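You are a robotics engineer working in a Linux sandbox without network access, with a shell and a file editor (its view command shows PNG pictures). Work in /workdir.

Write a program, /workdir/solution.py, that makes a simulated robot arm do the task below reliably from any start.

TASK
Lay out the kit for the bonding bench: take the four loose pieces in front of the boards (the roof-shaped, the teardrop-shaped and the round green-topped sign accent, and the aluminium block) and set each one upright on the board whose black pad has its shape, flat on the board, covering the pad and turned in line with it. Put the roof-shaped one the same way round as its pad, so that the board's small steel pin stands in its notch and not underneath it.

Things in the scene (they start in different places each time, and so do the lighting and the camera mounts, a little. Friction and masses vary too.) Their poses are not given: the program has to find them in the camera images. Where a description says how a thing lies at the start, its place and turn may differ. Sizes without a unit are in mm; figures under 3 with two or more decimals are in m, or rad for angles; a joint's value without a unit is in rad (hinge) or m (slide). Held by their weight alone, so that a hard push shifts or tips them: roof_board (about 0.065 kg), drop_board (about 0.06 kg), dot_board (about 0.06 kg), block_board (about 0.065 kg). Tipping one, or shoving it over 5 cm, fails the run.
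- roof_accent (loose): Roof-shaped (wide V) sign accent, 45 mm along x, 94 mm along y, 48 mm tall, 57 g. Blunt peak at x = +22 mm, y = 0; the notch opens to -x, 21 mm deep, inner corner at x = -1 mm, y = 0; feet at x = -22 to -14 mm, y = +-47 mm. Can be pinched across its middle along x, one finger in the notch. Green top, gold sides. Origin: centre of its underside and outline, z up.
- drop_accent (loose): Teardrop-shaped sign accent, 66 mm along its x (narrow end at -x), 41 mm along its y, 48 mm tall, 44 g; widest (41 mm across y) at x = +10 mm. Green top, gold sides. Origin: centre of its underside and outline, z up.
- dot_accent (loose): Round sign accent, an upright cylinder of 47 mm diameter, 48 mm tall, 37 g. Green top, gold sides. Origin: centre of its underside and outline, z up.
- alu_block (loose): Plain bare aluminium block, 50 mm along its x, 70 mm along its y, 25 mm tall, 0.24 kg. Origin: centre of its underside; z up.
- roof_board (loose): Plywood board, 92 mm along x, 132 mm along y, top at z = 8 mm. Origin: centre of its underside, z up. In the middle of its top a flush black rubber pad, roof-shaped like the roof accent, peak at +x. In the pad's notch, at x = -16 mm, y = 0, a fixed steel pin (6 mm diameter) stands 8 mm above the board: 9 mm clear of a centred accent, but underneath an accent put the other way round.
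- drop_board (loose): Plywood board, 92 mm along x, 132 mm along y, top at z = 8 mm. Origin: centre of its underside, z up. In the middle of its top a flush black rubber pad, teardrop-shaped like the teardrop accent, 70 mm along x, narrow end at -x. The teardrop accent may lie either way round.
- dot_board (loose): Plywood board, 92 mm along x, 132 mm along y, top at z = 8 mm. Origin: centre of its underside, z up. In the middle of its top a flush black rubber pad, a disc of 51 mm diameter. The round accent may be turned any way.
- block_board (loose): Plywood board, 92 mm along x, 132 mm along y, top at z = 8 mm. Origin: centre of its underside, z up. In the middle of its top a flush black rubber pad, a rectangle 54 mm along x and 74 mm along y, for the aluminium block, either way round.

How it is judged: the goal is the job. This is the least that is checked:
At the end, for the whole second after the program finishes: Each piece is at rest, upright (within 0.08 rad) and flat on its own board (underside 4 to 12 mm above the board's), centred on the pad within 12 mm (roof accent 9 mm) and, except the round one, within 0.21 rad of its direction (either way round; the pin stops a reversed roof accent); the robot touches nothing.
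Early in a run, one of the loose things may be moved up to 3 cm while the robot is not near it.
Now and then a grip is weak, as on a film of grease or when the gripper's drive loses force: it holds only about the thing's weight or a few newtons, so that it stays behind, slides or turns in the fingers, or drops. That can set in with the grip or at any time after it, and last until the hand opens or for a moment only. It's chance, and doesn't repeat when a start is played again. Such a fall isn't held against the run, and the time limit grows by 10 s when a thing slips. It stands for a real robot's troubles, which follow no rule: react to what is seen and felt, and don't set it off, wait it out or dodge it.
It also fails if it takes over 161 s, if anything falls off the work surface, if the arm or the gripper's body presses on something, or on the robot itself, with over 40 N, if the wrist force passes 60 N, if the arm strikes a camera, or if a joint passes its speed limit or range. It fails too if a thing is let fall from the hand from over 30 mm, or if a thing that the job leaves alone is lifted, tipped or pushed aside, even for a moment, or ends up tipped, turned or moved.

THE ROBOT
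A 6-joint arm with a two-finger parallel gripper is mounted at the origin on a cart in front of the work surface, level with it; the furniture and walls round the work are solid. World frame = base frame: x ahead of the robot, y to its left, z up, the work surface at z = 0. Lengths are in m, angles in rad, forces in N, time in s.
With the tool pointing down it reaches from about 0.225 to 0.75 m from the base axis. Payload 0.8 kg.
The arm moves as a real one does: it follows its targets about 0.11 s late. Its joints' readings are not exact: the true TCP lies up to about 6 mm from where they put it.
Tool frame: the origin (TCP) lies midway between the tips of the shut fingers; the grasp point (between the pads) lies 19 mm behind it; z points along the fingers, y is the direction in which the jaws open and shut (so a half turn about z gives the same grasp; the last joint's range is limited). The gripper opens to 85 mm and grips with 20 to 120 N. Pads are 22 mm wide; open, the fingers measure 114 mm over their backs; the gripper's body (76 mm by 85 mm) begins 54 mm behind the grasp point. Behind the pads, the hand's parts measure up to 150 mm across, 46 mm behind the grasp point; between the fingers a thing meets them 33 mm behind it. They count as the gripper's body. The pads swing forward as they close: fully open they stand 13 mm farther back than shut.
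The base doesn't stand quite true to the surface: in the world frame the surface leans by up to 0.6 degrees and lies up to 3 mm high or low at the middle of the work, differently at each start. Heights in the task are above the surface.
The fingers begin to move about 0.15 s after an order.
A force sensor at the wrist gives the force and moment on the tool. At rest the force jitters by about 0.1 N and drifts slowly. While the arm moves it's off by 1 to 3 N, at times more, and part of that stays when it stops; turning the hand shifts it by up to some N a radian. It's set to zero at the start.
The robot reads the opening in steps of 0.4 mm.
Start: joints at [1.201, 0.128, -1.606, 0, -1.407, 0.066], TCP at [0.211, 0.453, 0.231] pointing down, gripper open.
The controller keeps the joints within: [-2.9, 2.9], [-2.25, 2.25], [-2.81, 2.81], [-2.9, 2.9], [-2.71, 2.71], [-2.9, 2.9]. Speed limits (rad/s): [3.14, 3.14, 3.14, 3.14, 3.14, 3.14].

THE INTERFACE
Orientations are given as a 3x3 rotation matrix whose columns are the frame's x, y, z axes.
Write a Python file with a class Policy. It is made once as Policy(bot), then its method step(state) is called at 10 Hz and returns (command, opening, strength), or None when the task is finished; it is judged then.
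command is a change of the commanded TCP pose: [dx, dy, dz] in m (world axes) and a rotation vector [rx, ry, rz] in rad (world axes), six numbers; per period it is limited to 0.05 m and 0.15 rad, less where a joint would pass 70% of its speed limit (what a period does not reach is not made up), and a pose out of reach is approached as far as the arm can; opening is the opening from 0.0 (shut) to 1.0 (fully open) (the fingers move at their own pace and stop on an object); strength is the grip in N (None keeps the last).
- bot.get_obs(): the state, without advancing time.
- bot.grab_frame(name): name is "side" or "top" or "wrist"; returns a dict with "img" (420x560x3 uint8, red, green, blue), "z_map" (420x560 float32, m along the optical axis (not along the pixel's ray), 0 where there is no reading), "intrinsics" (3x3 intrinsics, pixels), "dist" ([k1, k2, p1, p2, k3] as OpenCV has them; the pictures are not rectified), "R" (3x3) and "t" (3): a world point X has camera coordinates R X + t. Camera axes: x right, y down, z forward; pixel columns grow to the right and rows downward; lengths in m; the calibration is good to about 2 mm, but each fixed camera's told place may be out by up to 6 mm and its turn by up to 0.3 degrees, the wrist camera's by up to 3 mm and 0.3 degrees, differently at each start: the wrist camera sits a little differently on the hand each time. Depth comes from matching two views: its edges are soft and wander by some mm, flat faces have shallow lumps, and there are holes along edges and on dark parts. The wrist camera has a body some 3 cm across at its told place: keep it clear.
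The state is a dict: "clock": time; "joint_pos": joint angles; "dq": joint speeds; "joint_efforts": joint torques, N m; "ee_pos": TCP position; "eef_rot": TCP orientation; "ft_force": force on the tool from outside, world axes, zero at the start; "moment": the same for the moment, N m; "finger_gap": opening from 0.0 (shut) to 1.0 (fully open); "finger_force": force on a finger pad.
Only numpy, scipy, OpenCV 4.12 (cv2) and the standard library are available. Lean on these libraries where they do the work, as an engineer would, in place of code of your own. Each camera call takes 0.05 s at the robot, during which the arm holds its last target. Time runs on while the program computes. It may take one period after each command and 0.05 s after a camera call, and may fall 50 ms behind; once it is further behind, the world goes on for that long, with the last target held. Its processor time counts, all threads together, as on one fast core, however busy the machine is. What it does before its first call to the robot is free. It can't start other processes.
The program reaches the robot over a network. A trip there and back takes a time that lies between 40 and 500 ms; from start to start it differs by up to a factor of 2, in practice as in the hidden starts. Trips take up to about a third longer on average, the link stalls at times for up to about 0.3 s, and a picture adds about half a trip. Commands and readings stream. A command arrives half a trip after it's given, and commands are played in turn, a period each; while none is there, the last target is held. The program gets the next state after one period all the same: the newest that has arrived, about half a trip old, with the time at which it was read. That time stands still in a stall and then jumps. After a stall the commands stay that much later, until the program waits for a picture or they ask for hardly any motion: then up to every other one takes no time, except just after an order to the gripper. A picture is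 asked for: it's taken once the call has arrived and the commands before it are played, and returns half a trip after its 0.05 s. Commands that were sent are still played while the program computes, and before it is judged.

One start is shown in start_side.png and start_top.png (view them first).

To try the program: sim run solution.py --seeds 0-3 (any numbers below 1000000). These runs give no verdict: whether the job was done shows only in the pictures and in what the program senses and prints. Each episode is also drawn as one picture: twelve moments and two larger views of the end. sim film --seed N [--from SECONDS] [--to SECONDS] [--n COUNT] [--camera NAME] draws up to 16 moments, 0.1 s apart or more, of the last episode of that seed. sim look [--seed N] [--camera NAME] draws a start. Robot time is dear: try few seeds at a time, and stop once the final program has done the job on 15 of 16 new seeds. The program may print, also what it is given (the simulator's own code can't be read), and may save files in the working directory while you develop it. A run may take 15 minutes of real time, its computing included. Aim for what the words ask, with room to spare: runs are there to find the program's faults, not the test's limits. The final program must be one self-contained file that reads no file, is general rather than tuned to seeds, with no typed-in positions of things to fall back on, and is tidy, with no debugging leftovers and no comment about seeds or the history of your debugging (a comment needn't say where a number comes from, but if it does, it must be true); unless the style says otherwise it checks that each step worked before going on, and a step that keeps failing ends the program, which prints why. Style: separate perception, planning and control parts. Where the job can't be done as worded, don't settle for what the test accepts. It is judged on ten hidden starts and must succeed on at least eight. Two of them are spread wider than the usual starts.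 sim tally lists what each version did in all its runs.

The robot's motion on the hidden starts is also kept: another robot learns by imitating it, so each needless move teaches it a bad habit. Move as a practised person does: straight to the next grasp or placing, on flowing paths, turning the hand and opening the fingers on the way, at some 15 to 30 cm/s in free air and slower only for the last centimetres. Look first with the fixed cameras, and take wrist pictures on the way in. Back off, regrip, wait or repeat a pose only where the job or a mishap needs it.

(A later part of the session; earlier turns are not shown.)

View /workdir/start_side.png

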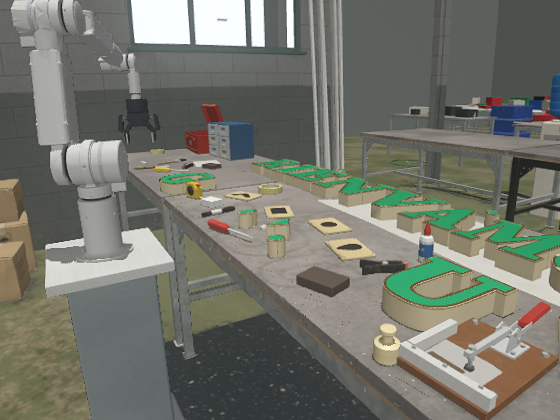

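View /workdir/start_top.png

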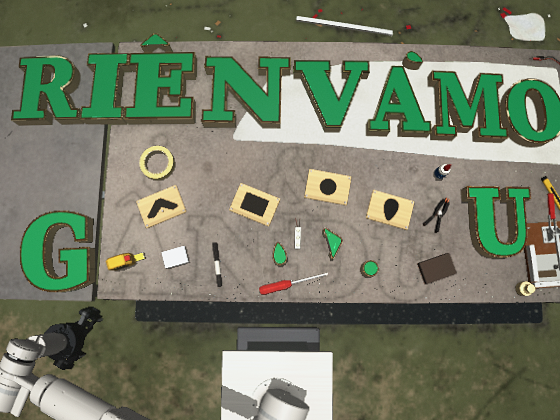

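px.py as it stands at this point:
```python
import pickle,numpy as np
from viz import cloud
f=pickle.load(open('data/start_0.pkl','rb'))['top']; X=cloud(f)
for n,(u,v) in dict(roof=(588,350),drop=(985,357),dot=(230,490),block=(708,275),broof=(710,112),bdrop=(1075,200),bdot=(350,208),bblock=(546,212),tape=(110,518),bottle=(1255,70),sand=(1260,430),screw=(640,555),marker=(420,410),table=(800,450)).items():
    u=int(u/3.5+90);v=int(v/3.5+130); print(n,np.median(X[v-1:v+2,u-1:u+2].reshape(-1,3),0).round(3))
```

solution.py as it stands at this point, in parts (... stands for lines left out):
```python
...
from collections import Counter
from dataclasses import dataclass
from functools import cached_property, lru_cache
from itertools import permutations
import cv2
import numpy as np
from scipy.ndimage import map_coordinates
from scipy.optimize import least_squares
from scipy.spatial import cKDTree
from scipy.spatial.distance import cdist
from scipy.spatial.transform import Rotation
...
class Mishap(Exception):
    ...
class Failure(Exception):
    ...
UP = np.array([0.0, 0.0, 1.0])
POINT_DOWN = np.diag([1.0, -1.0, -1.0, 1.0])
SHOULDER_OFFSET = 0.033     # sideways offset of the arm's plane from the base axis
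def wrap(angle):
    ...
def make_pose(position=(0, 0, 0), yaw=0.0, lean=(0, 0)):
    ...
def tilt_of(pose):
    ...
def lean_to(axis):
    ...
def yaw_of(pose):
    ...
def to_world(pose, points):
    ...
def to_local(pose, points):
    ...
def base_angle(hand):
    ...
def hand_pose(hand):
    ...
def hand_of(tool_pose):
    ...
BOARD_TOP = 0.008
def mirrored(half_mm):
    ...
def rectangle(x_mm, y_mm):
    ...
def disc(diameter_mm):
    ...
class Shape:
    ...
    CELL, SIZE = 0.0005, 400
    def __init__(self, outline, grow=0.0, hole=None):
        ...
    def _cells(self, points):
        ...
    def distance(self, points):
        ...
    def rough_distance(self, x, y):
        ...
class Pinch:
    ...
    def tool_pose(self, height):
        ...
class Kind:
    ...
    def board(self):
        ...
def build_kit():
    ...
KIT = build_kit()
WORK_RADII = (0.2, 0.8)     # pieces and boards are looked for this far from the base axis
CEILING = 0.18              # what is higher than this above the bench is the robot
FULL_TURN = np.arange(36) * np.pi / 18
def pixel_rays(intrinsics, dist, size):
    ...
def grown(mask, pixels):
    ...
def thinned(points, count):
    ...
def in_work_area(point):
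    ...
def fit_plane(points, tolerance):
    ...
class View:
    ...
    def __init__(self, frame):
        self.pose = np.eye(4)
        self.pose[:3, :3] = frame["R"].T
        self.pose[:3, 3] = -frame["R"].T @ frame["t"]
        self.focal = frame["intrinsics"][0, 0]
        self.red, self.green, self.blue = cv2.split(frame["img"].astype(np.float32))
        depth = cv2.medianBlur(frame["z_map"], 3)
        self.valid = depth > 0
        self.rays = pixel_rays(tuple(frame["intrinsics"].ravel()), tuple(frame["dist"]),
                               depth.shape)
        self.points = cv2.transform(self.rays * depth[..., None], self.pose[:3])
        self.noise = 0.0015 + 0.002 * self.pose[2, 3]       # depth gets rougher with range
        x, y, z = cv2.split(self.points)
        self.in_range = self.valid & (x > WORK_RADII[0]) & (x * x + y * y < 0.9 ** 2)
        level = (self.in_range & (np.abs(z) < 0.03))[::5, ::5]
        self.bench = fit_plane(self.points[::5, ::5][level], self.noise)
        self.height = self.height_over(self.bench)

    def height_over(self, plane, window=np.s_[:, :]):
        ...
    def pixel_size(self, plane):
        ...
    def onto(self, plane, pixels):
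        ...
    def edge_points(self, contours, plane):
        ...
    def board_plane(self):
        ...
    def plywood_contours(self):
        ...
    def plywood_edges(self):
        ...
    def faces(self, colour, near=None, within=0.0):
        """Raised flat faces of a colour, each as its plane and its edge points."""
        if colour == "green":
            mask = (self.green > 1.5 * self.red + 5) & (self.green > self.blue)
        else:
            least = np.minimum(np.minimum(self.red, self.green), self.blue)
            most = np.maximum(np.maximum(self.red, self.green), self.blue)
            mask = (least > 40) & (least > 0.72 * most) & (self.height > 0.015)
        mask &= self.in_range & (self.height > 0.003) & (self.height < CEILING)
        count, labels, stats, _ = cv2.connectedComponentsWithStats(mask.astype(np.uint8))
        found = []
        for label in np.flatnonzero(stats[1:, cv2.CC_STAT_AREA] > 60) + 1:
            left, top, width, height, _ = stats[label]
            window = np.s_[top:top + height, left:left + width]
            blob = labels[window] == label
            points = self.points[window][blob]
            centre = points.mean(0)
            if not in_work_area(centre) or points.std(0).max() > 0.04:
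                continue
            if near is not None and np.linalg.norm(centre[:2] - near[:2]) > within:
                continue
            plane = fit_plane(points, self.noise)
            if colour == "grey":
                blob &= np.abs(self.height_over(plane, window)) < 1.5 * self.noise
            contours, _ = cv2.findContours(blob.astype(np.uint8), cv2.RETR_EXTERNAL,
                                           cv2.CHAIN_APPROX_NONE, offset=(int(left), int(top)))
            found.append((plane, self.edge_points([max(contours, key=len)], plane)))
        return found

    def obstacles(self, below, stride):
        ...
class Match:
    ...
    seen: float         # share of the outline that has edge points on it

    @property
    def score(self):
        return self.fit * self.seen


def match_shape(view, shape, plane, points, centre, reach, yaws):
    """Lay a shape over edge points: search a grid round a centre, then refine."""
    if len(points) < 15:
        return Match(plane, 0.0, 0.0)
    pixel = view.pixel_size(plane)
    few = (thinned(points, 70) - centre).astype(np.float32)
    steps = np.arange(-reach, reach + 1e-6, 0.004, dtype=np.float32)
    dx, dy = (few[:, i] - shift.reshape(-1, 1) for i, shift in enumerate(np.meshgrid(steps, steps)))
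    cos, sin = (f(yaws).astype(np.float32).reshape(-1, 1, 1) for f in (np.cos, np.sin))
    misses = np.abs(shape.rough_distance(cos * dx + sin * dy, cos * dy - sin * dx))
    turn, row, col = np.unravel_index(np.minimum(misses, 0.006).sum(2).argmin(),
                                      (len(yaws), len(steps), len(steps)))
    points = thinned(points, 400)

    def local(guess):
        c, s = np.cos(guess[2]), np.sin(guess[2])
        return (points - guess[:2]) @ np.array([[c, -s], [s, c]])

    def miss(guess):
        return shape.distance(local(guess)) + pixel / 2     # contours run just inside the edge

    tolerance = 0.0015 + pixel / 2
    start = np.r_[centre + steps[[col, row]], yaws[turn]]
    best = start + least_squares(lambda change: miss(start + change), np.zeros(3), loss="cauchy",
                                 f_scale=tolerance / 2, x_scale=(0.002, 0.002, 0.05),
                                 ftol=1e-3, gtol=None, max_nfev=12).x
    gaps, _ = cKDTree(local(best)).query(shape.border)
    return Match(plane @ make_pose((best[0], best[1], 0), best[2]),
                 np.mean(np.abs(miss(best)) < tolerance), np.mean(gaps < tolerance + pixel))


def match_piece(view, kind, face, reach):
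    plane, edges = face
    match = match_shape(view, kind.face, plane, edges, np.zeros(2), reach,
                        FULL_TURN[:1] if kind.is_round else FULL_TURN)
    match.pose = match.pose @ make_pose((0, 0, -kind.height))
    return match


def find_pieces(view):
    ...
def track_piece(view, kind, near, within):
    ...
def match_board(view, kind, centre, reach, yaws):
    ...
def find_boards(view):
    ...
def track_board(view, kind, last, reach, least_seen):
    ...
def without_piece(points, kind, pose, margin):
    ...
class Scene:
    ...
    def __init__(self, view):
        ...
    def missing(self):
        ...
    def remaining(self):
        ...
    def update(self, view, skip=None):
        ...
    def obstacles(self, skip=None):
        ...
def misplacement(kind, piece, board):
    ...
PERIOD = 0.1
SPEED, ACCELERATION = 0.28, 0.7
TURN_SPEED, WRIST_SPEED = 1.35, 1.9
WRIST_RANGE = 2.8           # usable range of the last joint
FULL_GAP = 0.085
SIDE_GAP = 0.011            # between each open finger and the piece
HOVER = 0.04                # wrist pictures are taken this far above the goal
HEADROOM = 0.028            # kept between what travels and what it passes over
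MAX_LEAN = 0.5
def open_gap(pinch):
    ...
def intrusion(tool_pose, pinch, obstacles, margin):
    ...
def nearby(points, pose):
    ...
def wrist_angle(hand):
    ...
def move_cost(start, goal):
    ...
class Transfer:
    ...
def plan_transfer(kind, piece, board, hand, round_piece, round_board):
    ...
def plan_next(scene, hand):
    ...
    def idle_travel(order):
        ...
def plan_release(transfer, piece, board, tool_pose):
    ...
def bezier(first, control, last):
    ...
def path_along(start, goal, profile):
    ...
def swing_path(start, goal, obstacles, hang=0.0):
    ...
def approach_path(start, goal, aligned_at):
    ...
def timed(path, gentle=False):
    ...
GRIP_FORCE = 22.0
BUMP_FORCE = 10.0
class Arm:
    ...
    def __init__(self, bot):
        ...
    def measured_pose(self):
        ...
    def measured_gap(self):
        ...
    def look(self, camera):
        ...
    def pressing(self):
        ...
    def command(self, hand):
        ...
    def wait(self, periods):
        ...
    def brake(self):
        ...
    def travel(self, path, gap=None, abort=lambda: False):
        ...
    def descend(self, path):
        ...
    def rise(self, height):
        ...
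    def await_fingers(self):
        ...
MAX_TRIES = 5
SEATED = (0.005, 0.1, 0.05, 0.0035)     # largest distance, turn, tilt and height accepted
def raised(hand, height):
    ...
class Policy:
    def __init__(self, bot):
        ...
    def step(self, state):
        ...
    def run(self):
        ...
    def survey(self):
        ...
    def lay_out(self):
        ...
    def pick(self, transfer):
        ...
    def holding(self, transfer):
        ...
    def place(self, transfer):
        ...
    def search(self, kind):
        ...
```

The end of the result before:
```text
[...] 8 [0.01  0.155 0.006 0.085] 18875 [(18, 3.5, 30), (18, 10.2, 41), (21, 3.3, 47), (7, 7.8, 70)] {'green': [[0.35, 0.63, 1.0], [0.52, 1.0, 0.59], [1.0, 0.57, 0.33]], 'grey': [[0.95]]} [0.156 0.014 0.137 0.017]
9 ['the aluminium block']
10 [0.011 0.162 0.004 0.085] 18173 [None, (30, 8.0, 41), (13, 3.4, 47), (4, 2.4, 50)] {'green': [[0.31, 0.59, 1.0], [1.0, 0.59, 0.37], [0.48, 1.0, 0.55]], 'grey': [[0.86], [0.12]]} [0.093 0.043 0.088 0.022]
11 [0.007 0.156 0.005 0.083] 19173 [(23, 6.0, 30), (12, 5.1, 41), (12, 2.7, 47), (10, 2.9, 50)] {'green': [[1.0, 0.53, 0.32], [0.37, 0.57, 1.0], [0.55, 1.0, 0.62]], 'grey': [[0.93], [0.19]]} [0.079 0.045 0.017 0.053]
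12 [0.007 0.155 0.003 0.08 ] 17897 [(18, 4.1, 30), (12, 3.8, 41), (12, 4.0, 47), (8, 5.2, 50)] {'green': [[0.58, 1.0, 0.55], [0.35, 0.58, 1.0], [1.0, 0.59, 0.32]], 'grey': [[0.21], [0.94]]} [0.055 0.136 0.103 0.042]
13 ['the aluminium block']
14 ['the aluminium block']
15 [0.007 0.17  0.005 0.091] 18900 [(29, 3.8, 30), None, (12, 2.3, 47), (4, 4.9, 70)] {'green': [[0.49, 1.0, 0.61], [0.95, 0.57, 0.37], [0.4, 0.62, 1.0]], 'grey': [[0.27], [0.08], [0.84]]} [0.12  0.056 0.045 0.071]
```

```bash
cd /workdir; python3 - <<'E'
s=open('solution.py').read()
s=s.replace("""            plane = fit_plane(points, self.noise)
            if colour == "grey":
                blob &= np.abs(self.height_over(plane, window)) < 1.5 * self.noise
""","""            if self.is_distant:     # too rough to show a small face's tilt
                plane = self.bench.copy()
                plane[:3, 3] = np.median(points, axis=0)
            else:
                plane = fit_plane(points, self.noise)
                if colour == "grey":
                    blob &= np.abs(self.height_over(plane, window)) < 1.5 * self.noise
""")
s=s.replace("""        x, y, z = cv2.split(self.points)
""","""        self.is_distant = self.pose[2, 3] > 0.7
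        x, y, z = cv2.split(self.points)
""")
open('solution.py','w').write(s)
E
python3 t_top.py
```

View /workdir/m.png

```text
0 [0.061 0.171 0.024 0.088] 19084 [(18, 5.0, 30), (12, 4.3, 41), (13, 1.7, 47), (8, 3.2, 50)] {'green': [[0.98, 0.61, 0.35], [0.55, 1.0, 0.58], [0.32, 0.61, 1.0]], 'grey': [[0.85], [0.15]]} [0.006 0.006 0.006 0.006]
1 [0.011 0.18  0.003 0.084] 19036 [(24, 4.5, 30), (12, 5.0, 41), (13, 2.7, 47), (7, 4.5, 50)] {'green': [[1.0, 0.64, 0.34], [0.32, 0.59, 1.0], [0.51, 1.0, 0.47]], 'grey': [[0.8]]} [0.009 0.009 0.009 0.009]
Traceback (most recent call last):
  File "/workdir/t_top.py", line 22, in <module>
    sco={c:[[round(S.match_piece(v,kd,fc,.004).score,2).item() for kd in S.KIT if kd.colour==c] for fc in v.faces(c)] for c in('green','grey')}
             ^^^^^^^^^^^^^^^^^^^^^^^^^^^^^^^^^^^^^^^^^^^^^^^
AttributeError: 'float' object has no attribute 'item'
```

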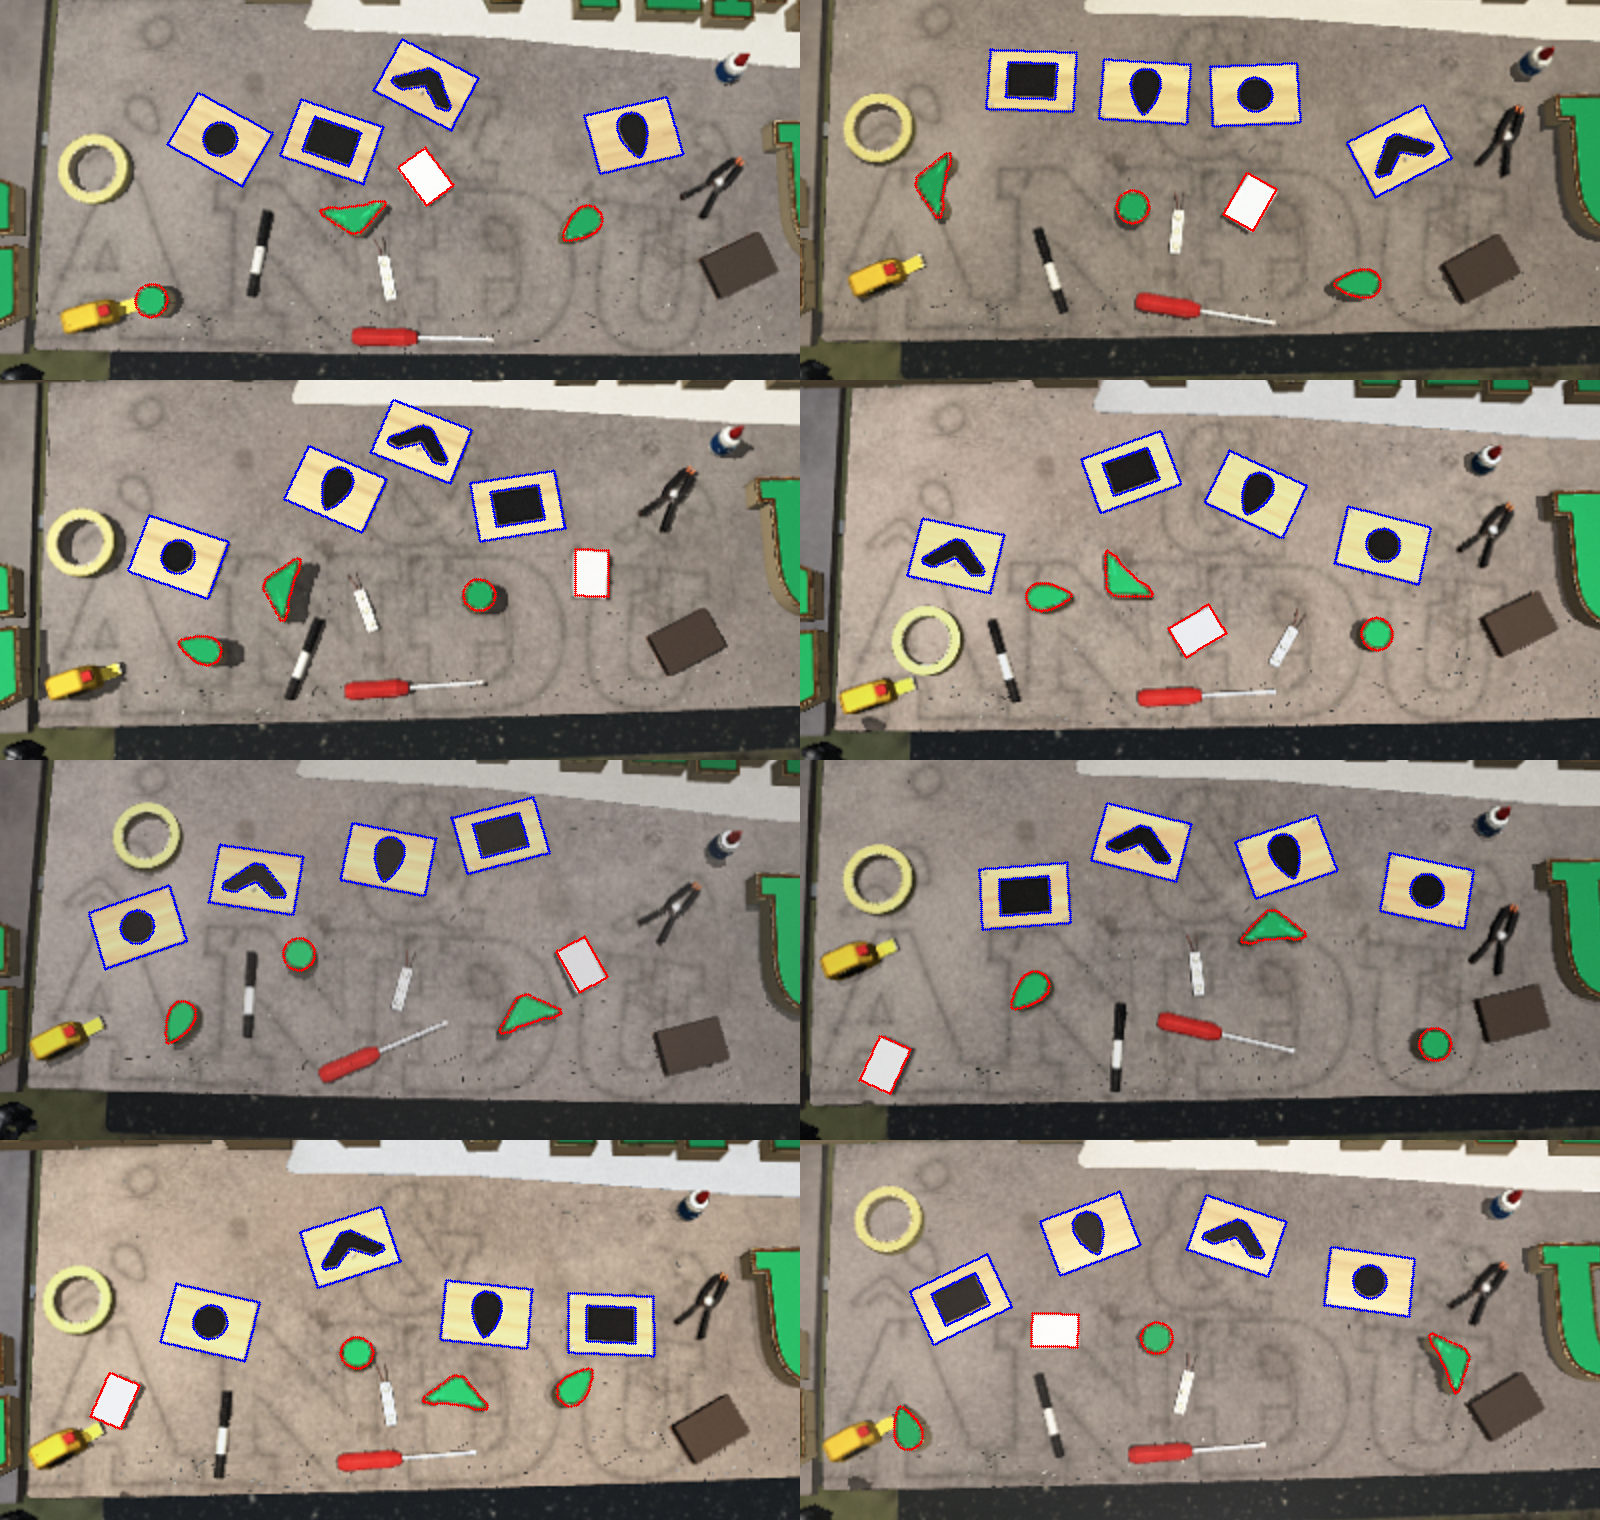

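```bash
cd /workdir; python3 - <<'E'
s=open('solution.py').read()
s=s.replace("def match_shape(view, shape, plane, points, centre, reach, yaws):","def match_shape(view, shape, plane, points, centre, reach, yaws, tolerance=0.0015):")
s=s.replace("    tolerance = 0.0015 + pixel / 2\n","    tolerance += pixel / 2\n")
s=s.replace("""    match = match_shape(view, kind.face, plane, edges, np.zeros(2), reach,
                        FULL_TURN[:1] if kind.is_round else FULL_TURN)
""","""    tolerance = 0.0015 if kind.colour == "green" else view.noise    # edges from colour or depth
    match = match_shape(view, kind.face, plane, edges, np.zeros(2), reach,
                        FULL_TURN[:1] if kind.is_round else FULL_TURN, tolerance)
""")
open('solution.py','w').write(s)
E
sed -i 's/round(S.match_piece(v,kd,fc,.004).score,2).item()/round(float(S.match_piece(v,kd,fc,.004).score),2)/' t_top.py; python3 t_top.py
cat > t_w.py <<'E'
import pickle,time,numpy as np,cv2
import solution as S
np.set_printoptions(precision=4,suppress=True,linewidth=200)
fr,log=pickle.load(open('ex/e0.pkl','rb'))
sc=S.Scene(S.View(pickle.load(open('data/start_0.pkl','rb'))['top']))
roof,drop,dot,block=S.KIT
def d(p): return None if p is None else (p[:3,3]*1000).round(1).tolist()+[round(S.yaw_of(p),3),round(S.tilt_of(p),3)]
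for k in S.KIT: print(k.name,d(sc.pieces[k]),d(sc.boards[k]))
for n,k in (('dot_a',dot),('dot_b',dot),('dot_c',dot),('drop_a',drop),('drop_b',drop),('block_a',block),('block_b',block),('roof_a',roof),('roof_b',roof),('grip',roof),('held',roof),('rel',roof)):
    t=time.process_time();v=S.View(fr[n]); p=S.track_piece(v,k,sc.pieces[k][:3,3],.06); t=time.process_time()-t
    print(n,d(p),round(t,3),[(round(m.fit,2),round(m.seen,2)) for m in [S.match_piece(v,k,f,.016) for f in v.faces(k.colour,sc.pieces[k][:3,3],.06)]])
for n,k in (('bdot',dot),('bblock',block),('bblock',dot),('broof_a',roof),('broof_b',roof),('bblock',roof),('block_b',roof),('bdrop_a',drop),('bdrop_b',drop),('drop_b',drop),('held',block)):
    t=time.process_time();v=S.View(fr[n]); p=S.track_board(v,k,sc.boards[k],.044,.25); print(n,k.name,d(p),round(time.process_time()-t,3))
E
python3 t_w.py
```

```text
0 [0.061 0.17  0.024 0.086] 19084 [(18, 5.0, 30), (12, 4.3, 41), (13, 1.7, 47), (8, 3.2, 50)] {'green': [[0.98, 0.61, 0.35], [0.55, 1.0, 0.58], [0.32, 0.61, 1.0]], 'grey': [[1.0], [0.24]]} [0.006 0.006 0.006 0.006]
1 [0.015 0.173 0.003 0.081] 19033 [(24, 4.5, 30), (12, 5.0, 41), (13, 2.7, 47), (5, 4.3, 50)] {'green': [[1.0, 0.64, 0.34], [0.32, 0.59, 1.0], [0.51, 1.0, 0.47]], 'grey': [[1.0]]} [0.009 0.009 0.009 0.009]
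2 [0.018 0.162 0.003 0.087] 17986 [(22, 3.8, 30), (12, 2.7, 41), (15, 4.2, 47), (9, 4.7, 50)] {'green': [[0.97, 0.63, 0.34], [0.38, 0.61, 1.0], [0.52, 1.0, 0.55]], 'grey': [[1.0], [0.39], [0.0]]} [0.009 0.009 0.009 0.009]
3 [0.018 0.169 0.013 0.086] 18308 [(18, 4.5, 30), (18, 4.4, 41), (12, 1.9, 47), (4, 3.8, 50)] {'green': [[0.55, 1.0, 0.6], [0.37, 0.59, 1.0], [1.0, 0.58, 0.38]], 'grey': [[0.99], [0.1]]} [0.008 0.008 0.008 0.008]
4 [0.027 0.162 0.003 0.085] 19549 [(19, 4.6, 30), (25, 4.7, 41), (12, 2.5, 47), (4, 5.1, 50)] {'green': [[1.0, 0.54, 0.3], [0.31, 0.59, 1.0], [0.62, 1.0, 0.57]], 'grey': [[0.97], [0.47]]} [0.008 0.008 0.008 0.008]
5 [0.008 0.153 0.005 0.089] 18757 [(18, 4.4, 30), (22, 4.0, 41), (12, 3.6, 47), (9, 3.7, 50)] {'green': [[1.0, 0.63, 0.35], [0.52, 1.0, 0.51], [0.27, 0.6, 1.0]], 'grey': [[1.0]]} [0.008 0.008 0.008 0.008]
6 [0.008 0.165 0.003 0.093] 18017 [(18, 4.7, 30), (21, 3.5, 41), (15, 2.8, 47), (11, 5.0, 50)] {'green': [[0.37, 0.66, 1.0], [0.98, 0.56, 0.35], [0.55, 1.0, 0.47]], 'grey': [[0.21], [1.0], [0.29]]} [0.004 0.004 0.004 0.004]
7 [0.007 0.162 0.005 0.089] 18951 [(22, 3.9, 30), (28, 4.6, 41), (22, 4.7, 47), (4, 4.9, 70)] {'green': [[1.0, 0.58, 0.4], [0.54, 1.0, 0.55], [0.38, 0.6, 1.0]], 'grey': [[0.47], [0.97]]} [0.014 0.014 0.014 0.014]
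8 [0.008 0.154 0.006 0.079] 18879 [(24, 3.9, 30), (18, 10.2, 41), (14, 2.8, 47), (4, 7.7, 70)] {'green': [[0.34, 0.61, 1.0], [0.55, 1.0, 0.57], [1.0, 0.6, 0.37]], 'grey': [[1.0]]} [0.005 0.005 0.005 0.005]
9 [0.008 0.153 0.003 0.074] 17893 [(22, 4.4, 30), (20, 3.6, 41), (12, 2.3, 47), (7, 4.8, 50)] {'green': [[0.62, 1.0, 0.59], [0.34, 0.61, 1.0], [0.97, 0.58, 0.33]], 'grey': [[0.97]]} [0.007 0.007 0.007 0.007]
10 [0.007 0.162 0.004 0.085] 18159 [(30, 5.8, 30), (30, 7.9, 41), (12, 3.2, 47), (4, 2.4, 50)] {'green': [[0.31, 0.59, 0.97], [0.98, 0.62, 0.35], [0.49, 1.0, 0.59]], 'grey': [[1.0], [0.18]]} [0.01 0.01 0.01 0.01]
11 [0.008 0.166 0.005 0.09 ] 19171 [(18, 5.7, 30), (13, 5.2, 41), (12, 2.7, 47), (10, 2.9, 50)] {'green': [[1.0, 0.55, 0.29], [0.32, 0.63, 1.0], [0.57, 1.0, 0.61]], 'grey': [[1.0], [0.37]]} [0.004 0.004 0.004 0.004]
12 [0.008 0.166 0.003 0.081] 17896 [(18, 4.1, 30), (15, 3.9, 41), (12, 3.9, 47), (8, 5.2, 50)] {'green': [[0.56, 1.0, 0.58], [0.32, 0.62, 1.0], [1.0, 0.59, 0.33]], 'grey': [[0.3], [1.0]]} [0.01 0.01 0.01 0.01]
13 [0.007 0.16  0.003 0.087] 18429 [(20, 3.7, 30), (12, 3.0, 41), (15, 4.8, 47), (6, 1.9, 50)] {'green': [[0.96, 0.6, 0.31], [0.33, 0.57, 1.0], [0.52, 1.0, 0.48]], 'grey': [[0.24], [1.0]]} [0.003 0.003 0.003 0.003]
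14 [0.008 0.171 0.004 0.095] 19218 [(22, 4.9, 30), (14, 4.9, 41), (13, 3.5, 47), (9, 3.3, 50)] {'green': [[1.0, 0.57, 0.33], [0.33, 0.59, 1.0], [0.52, 1.0, 0.54]], 'grey': [[1.0], [0.3]]} [0.007 0.007 0.007 0.007]
15 [0.011 0.173 0.005 0.093] 18881 [(20, 3.3, 30), (26, 5.4, 41), (12, 2.2, 47), (4, 4.9, 70)] {'green': [[0.51, 1.0, 0.55], [0.97, 0.58, 0.37], [0.34, 0.6, 1.0]], 'grey': [[0.48], [0.16], [0.94]]} [0.01 0.01 0.01 0.01]
roof accent [487.8, 62.5, 5.9, -2.994, 0.006] [698.5, -42.8, 14.5, -0.485, 0.006]
teardrop accent [479.4, -264.7, 4.4, -0.898, 0.006] [621.1, -357.3, 12.7, 0.231, 0.006]
round accent [368.7, 351.5, 9.4, -0.025, 0.006] [612.8, 268.1, 16.5, -0.501, 0.006]
aluminium block [553.7, -40.5, 6.9, -0.927, 0.006] [609.4, 99.3, 15.5, -0.33, 0.006]
dot_a [366.2, 354.3, 9.7, 0.049, 0.019] 0.064 [(np.float64(1.0), np.float64(1.0))]
dot_b [366.1, 354.2, 9.7, 0.078, 0.023] 0.026 [(np.float64(1.0), np.float64(1.0))]
dot_c [366.0, 353.9, 9.7, -0.026, 0.021] 0.015 [(np.float64(1.0), np.float64(1.0))]
drop_a [489.0, -254.5, 6.4, -0.877, 0.009] 0.016 [(np.float64(1.0), np.float64(1.0))]
drop_b [489.0, -254.5, 6.4, -0.876, 0.012] 0.019 [(np.float64(1.0), np.float64(1.0))]
block_a [554.3, -41.1, 6.6, 2.208, 0.012] 0.04 [(np.float64(1.0), np.float64(1.0)), (np.float64(0.53), np.float64(0.25)), (np.float64(0.49), np.float64(0.18))]
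block_b [554.1, -41.0, 6.5, 2.211, 0.012] 0.036 [(np.float64(1.0), np.float64(1.0)), (np.float64(0.53), np.float64(0.18)), (np.float64(0.5), np.float64(0.18))]
roof_a [488.9, 65.3, 8.0, -3.016, 0.017] 0.017 [(np.float64(0.91), np.float64(0.95))]
roof_b [488.7, 65.3, 8.0, -3.016, 0.014] 0.016 [(np.float64(0.9), np.float64(0.95))]
grip [491.7, 63.6, 7.9, -3.119, 0.021] 0.017 [(np.float64(0.79), np.float64(0.66))]
held [491.7, 63.5, 49.8, -3.12, 0.02] 0.016 [(np.float64(0.79), np.float64(0.64))]
rel [492.2, 63.9, 7.8, -3.093, 0.016] 0.017 [(np.float64(0.94), np.float64(0.78))]
bdot round accent [611.7, 270.8, 16.7, -0.495, 0.018] 0.024
bblock aluminium block [610.1, 99.9, 15.7, -0.323, 0.016] 0.019
bblock round accent [614.1, 269.6, 17.9, -0.499, 0.016] 0.018
broof_a roof accent [699.3, -42.4, 15.4, -0.491, 0.017] 0.021
broof_b roof accent [699.6, -41.9, 15.4, -0.481, 0.017] 0.023
bblock roof accent [699.2, -41.5, 14.6, -0.488, 0.016] 0.019
block_b roof accent [700.3, -43.2, 15.7, -0.492, 0.012] 0.02
bdrop_a teardrop accent [622.0, -361.2, 13.4, 0.226, 0.011] 0.018
bdrop_b teardrop accent [621.9, -361.3, 13.4, 0.228, 0.011] 0.02
drop_b teardrop accent [622.7, -361.6, 14.2, 0.223, 0.011] 0.019
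held aluminium block [610.7, 100.6, 17.3, -0.326, 0.017] 0.021
```

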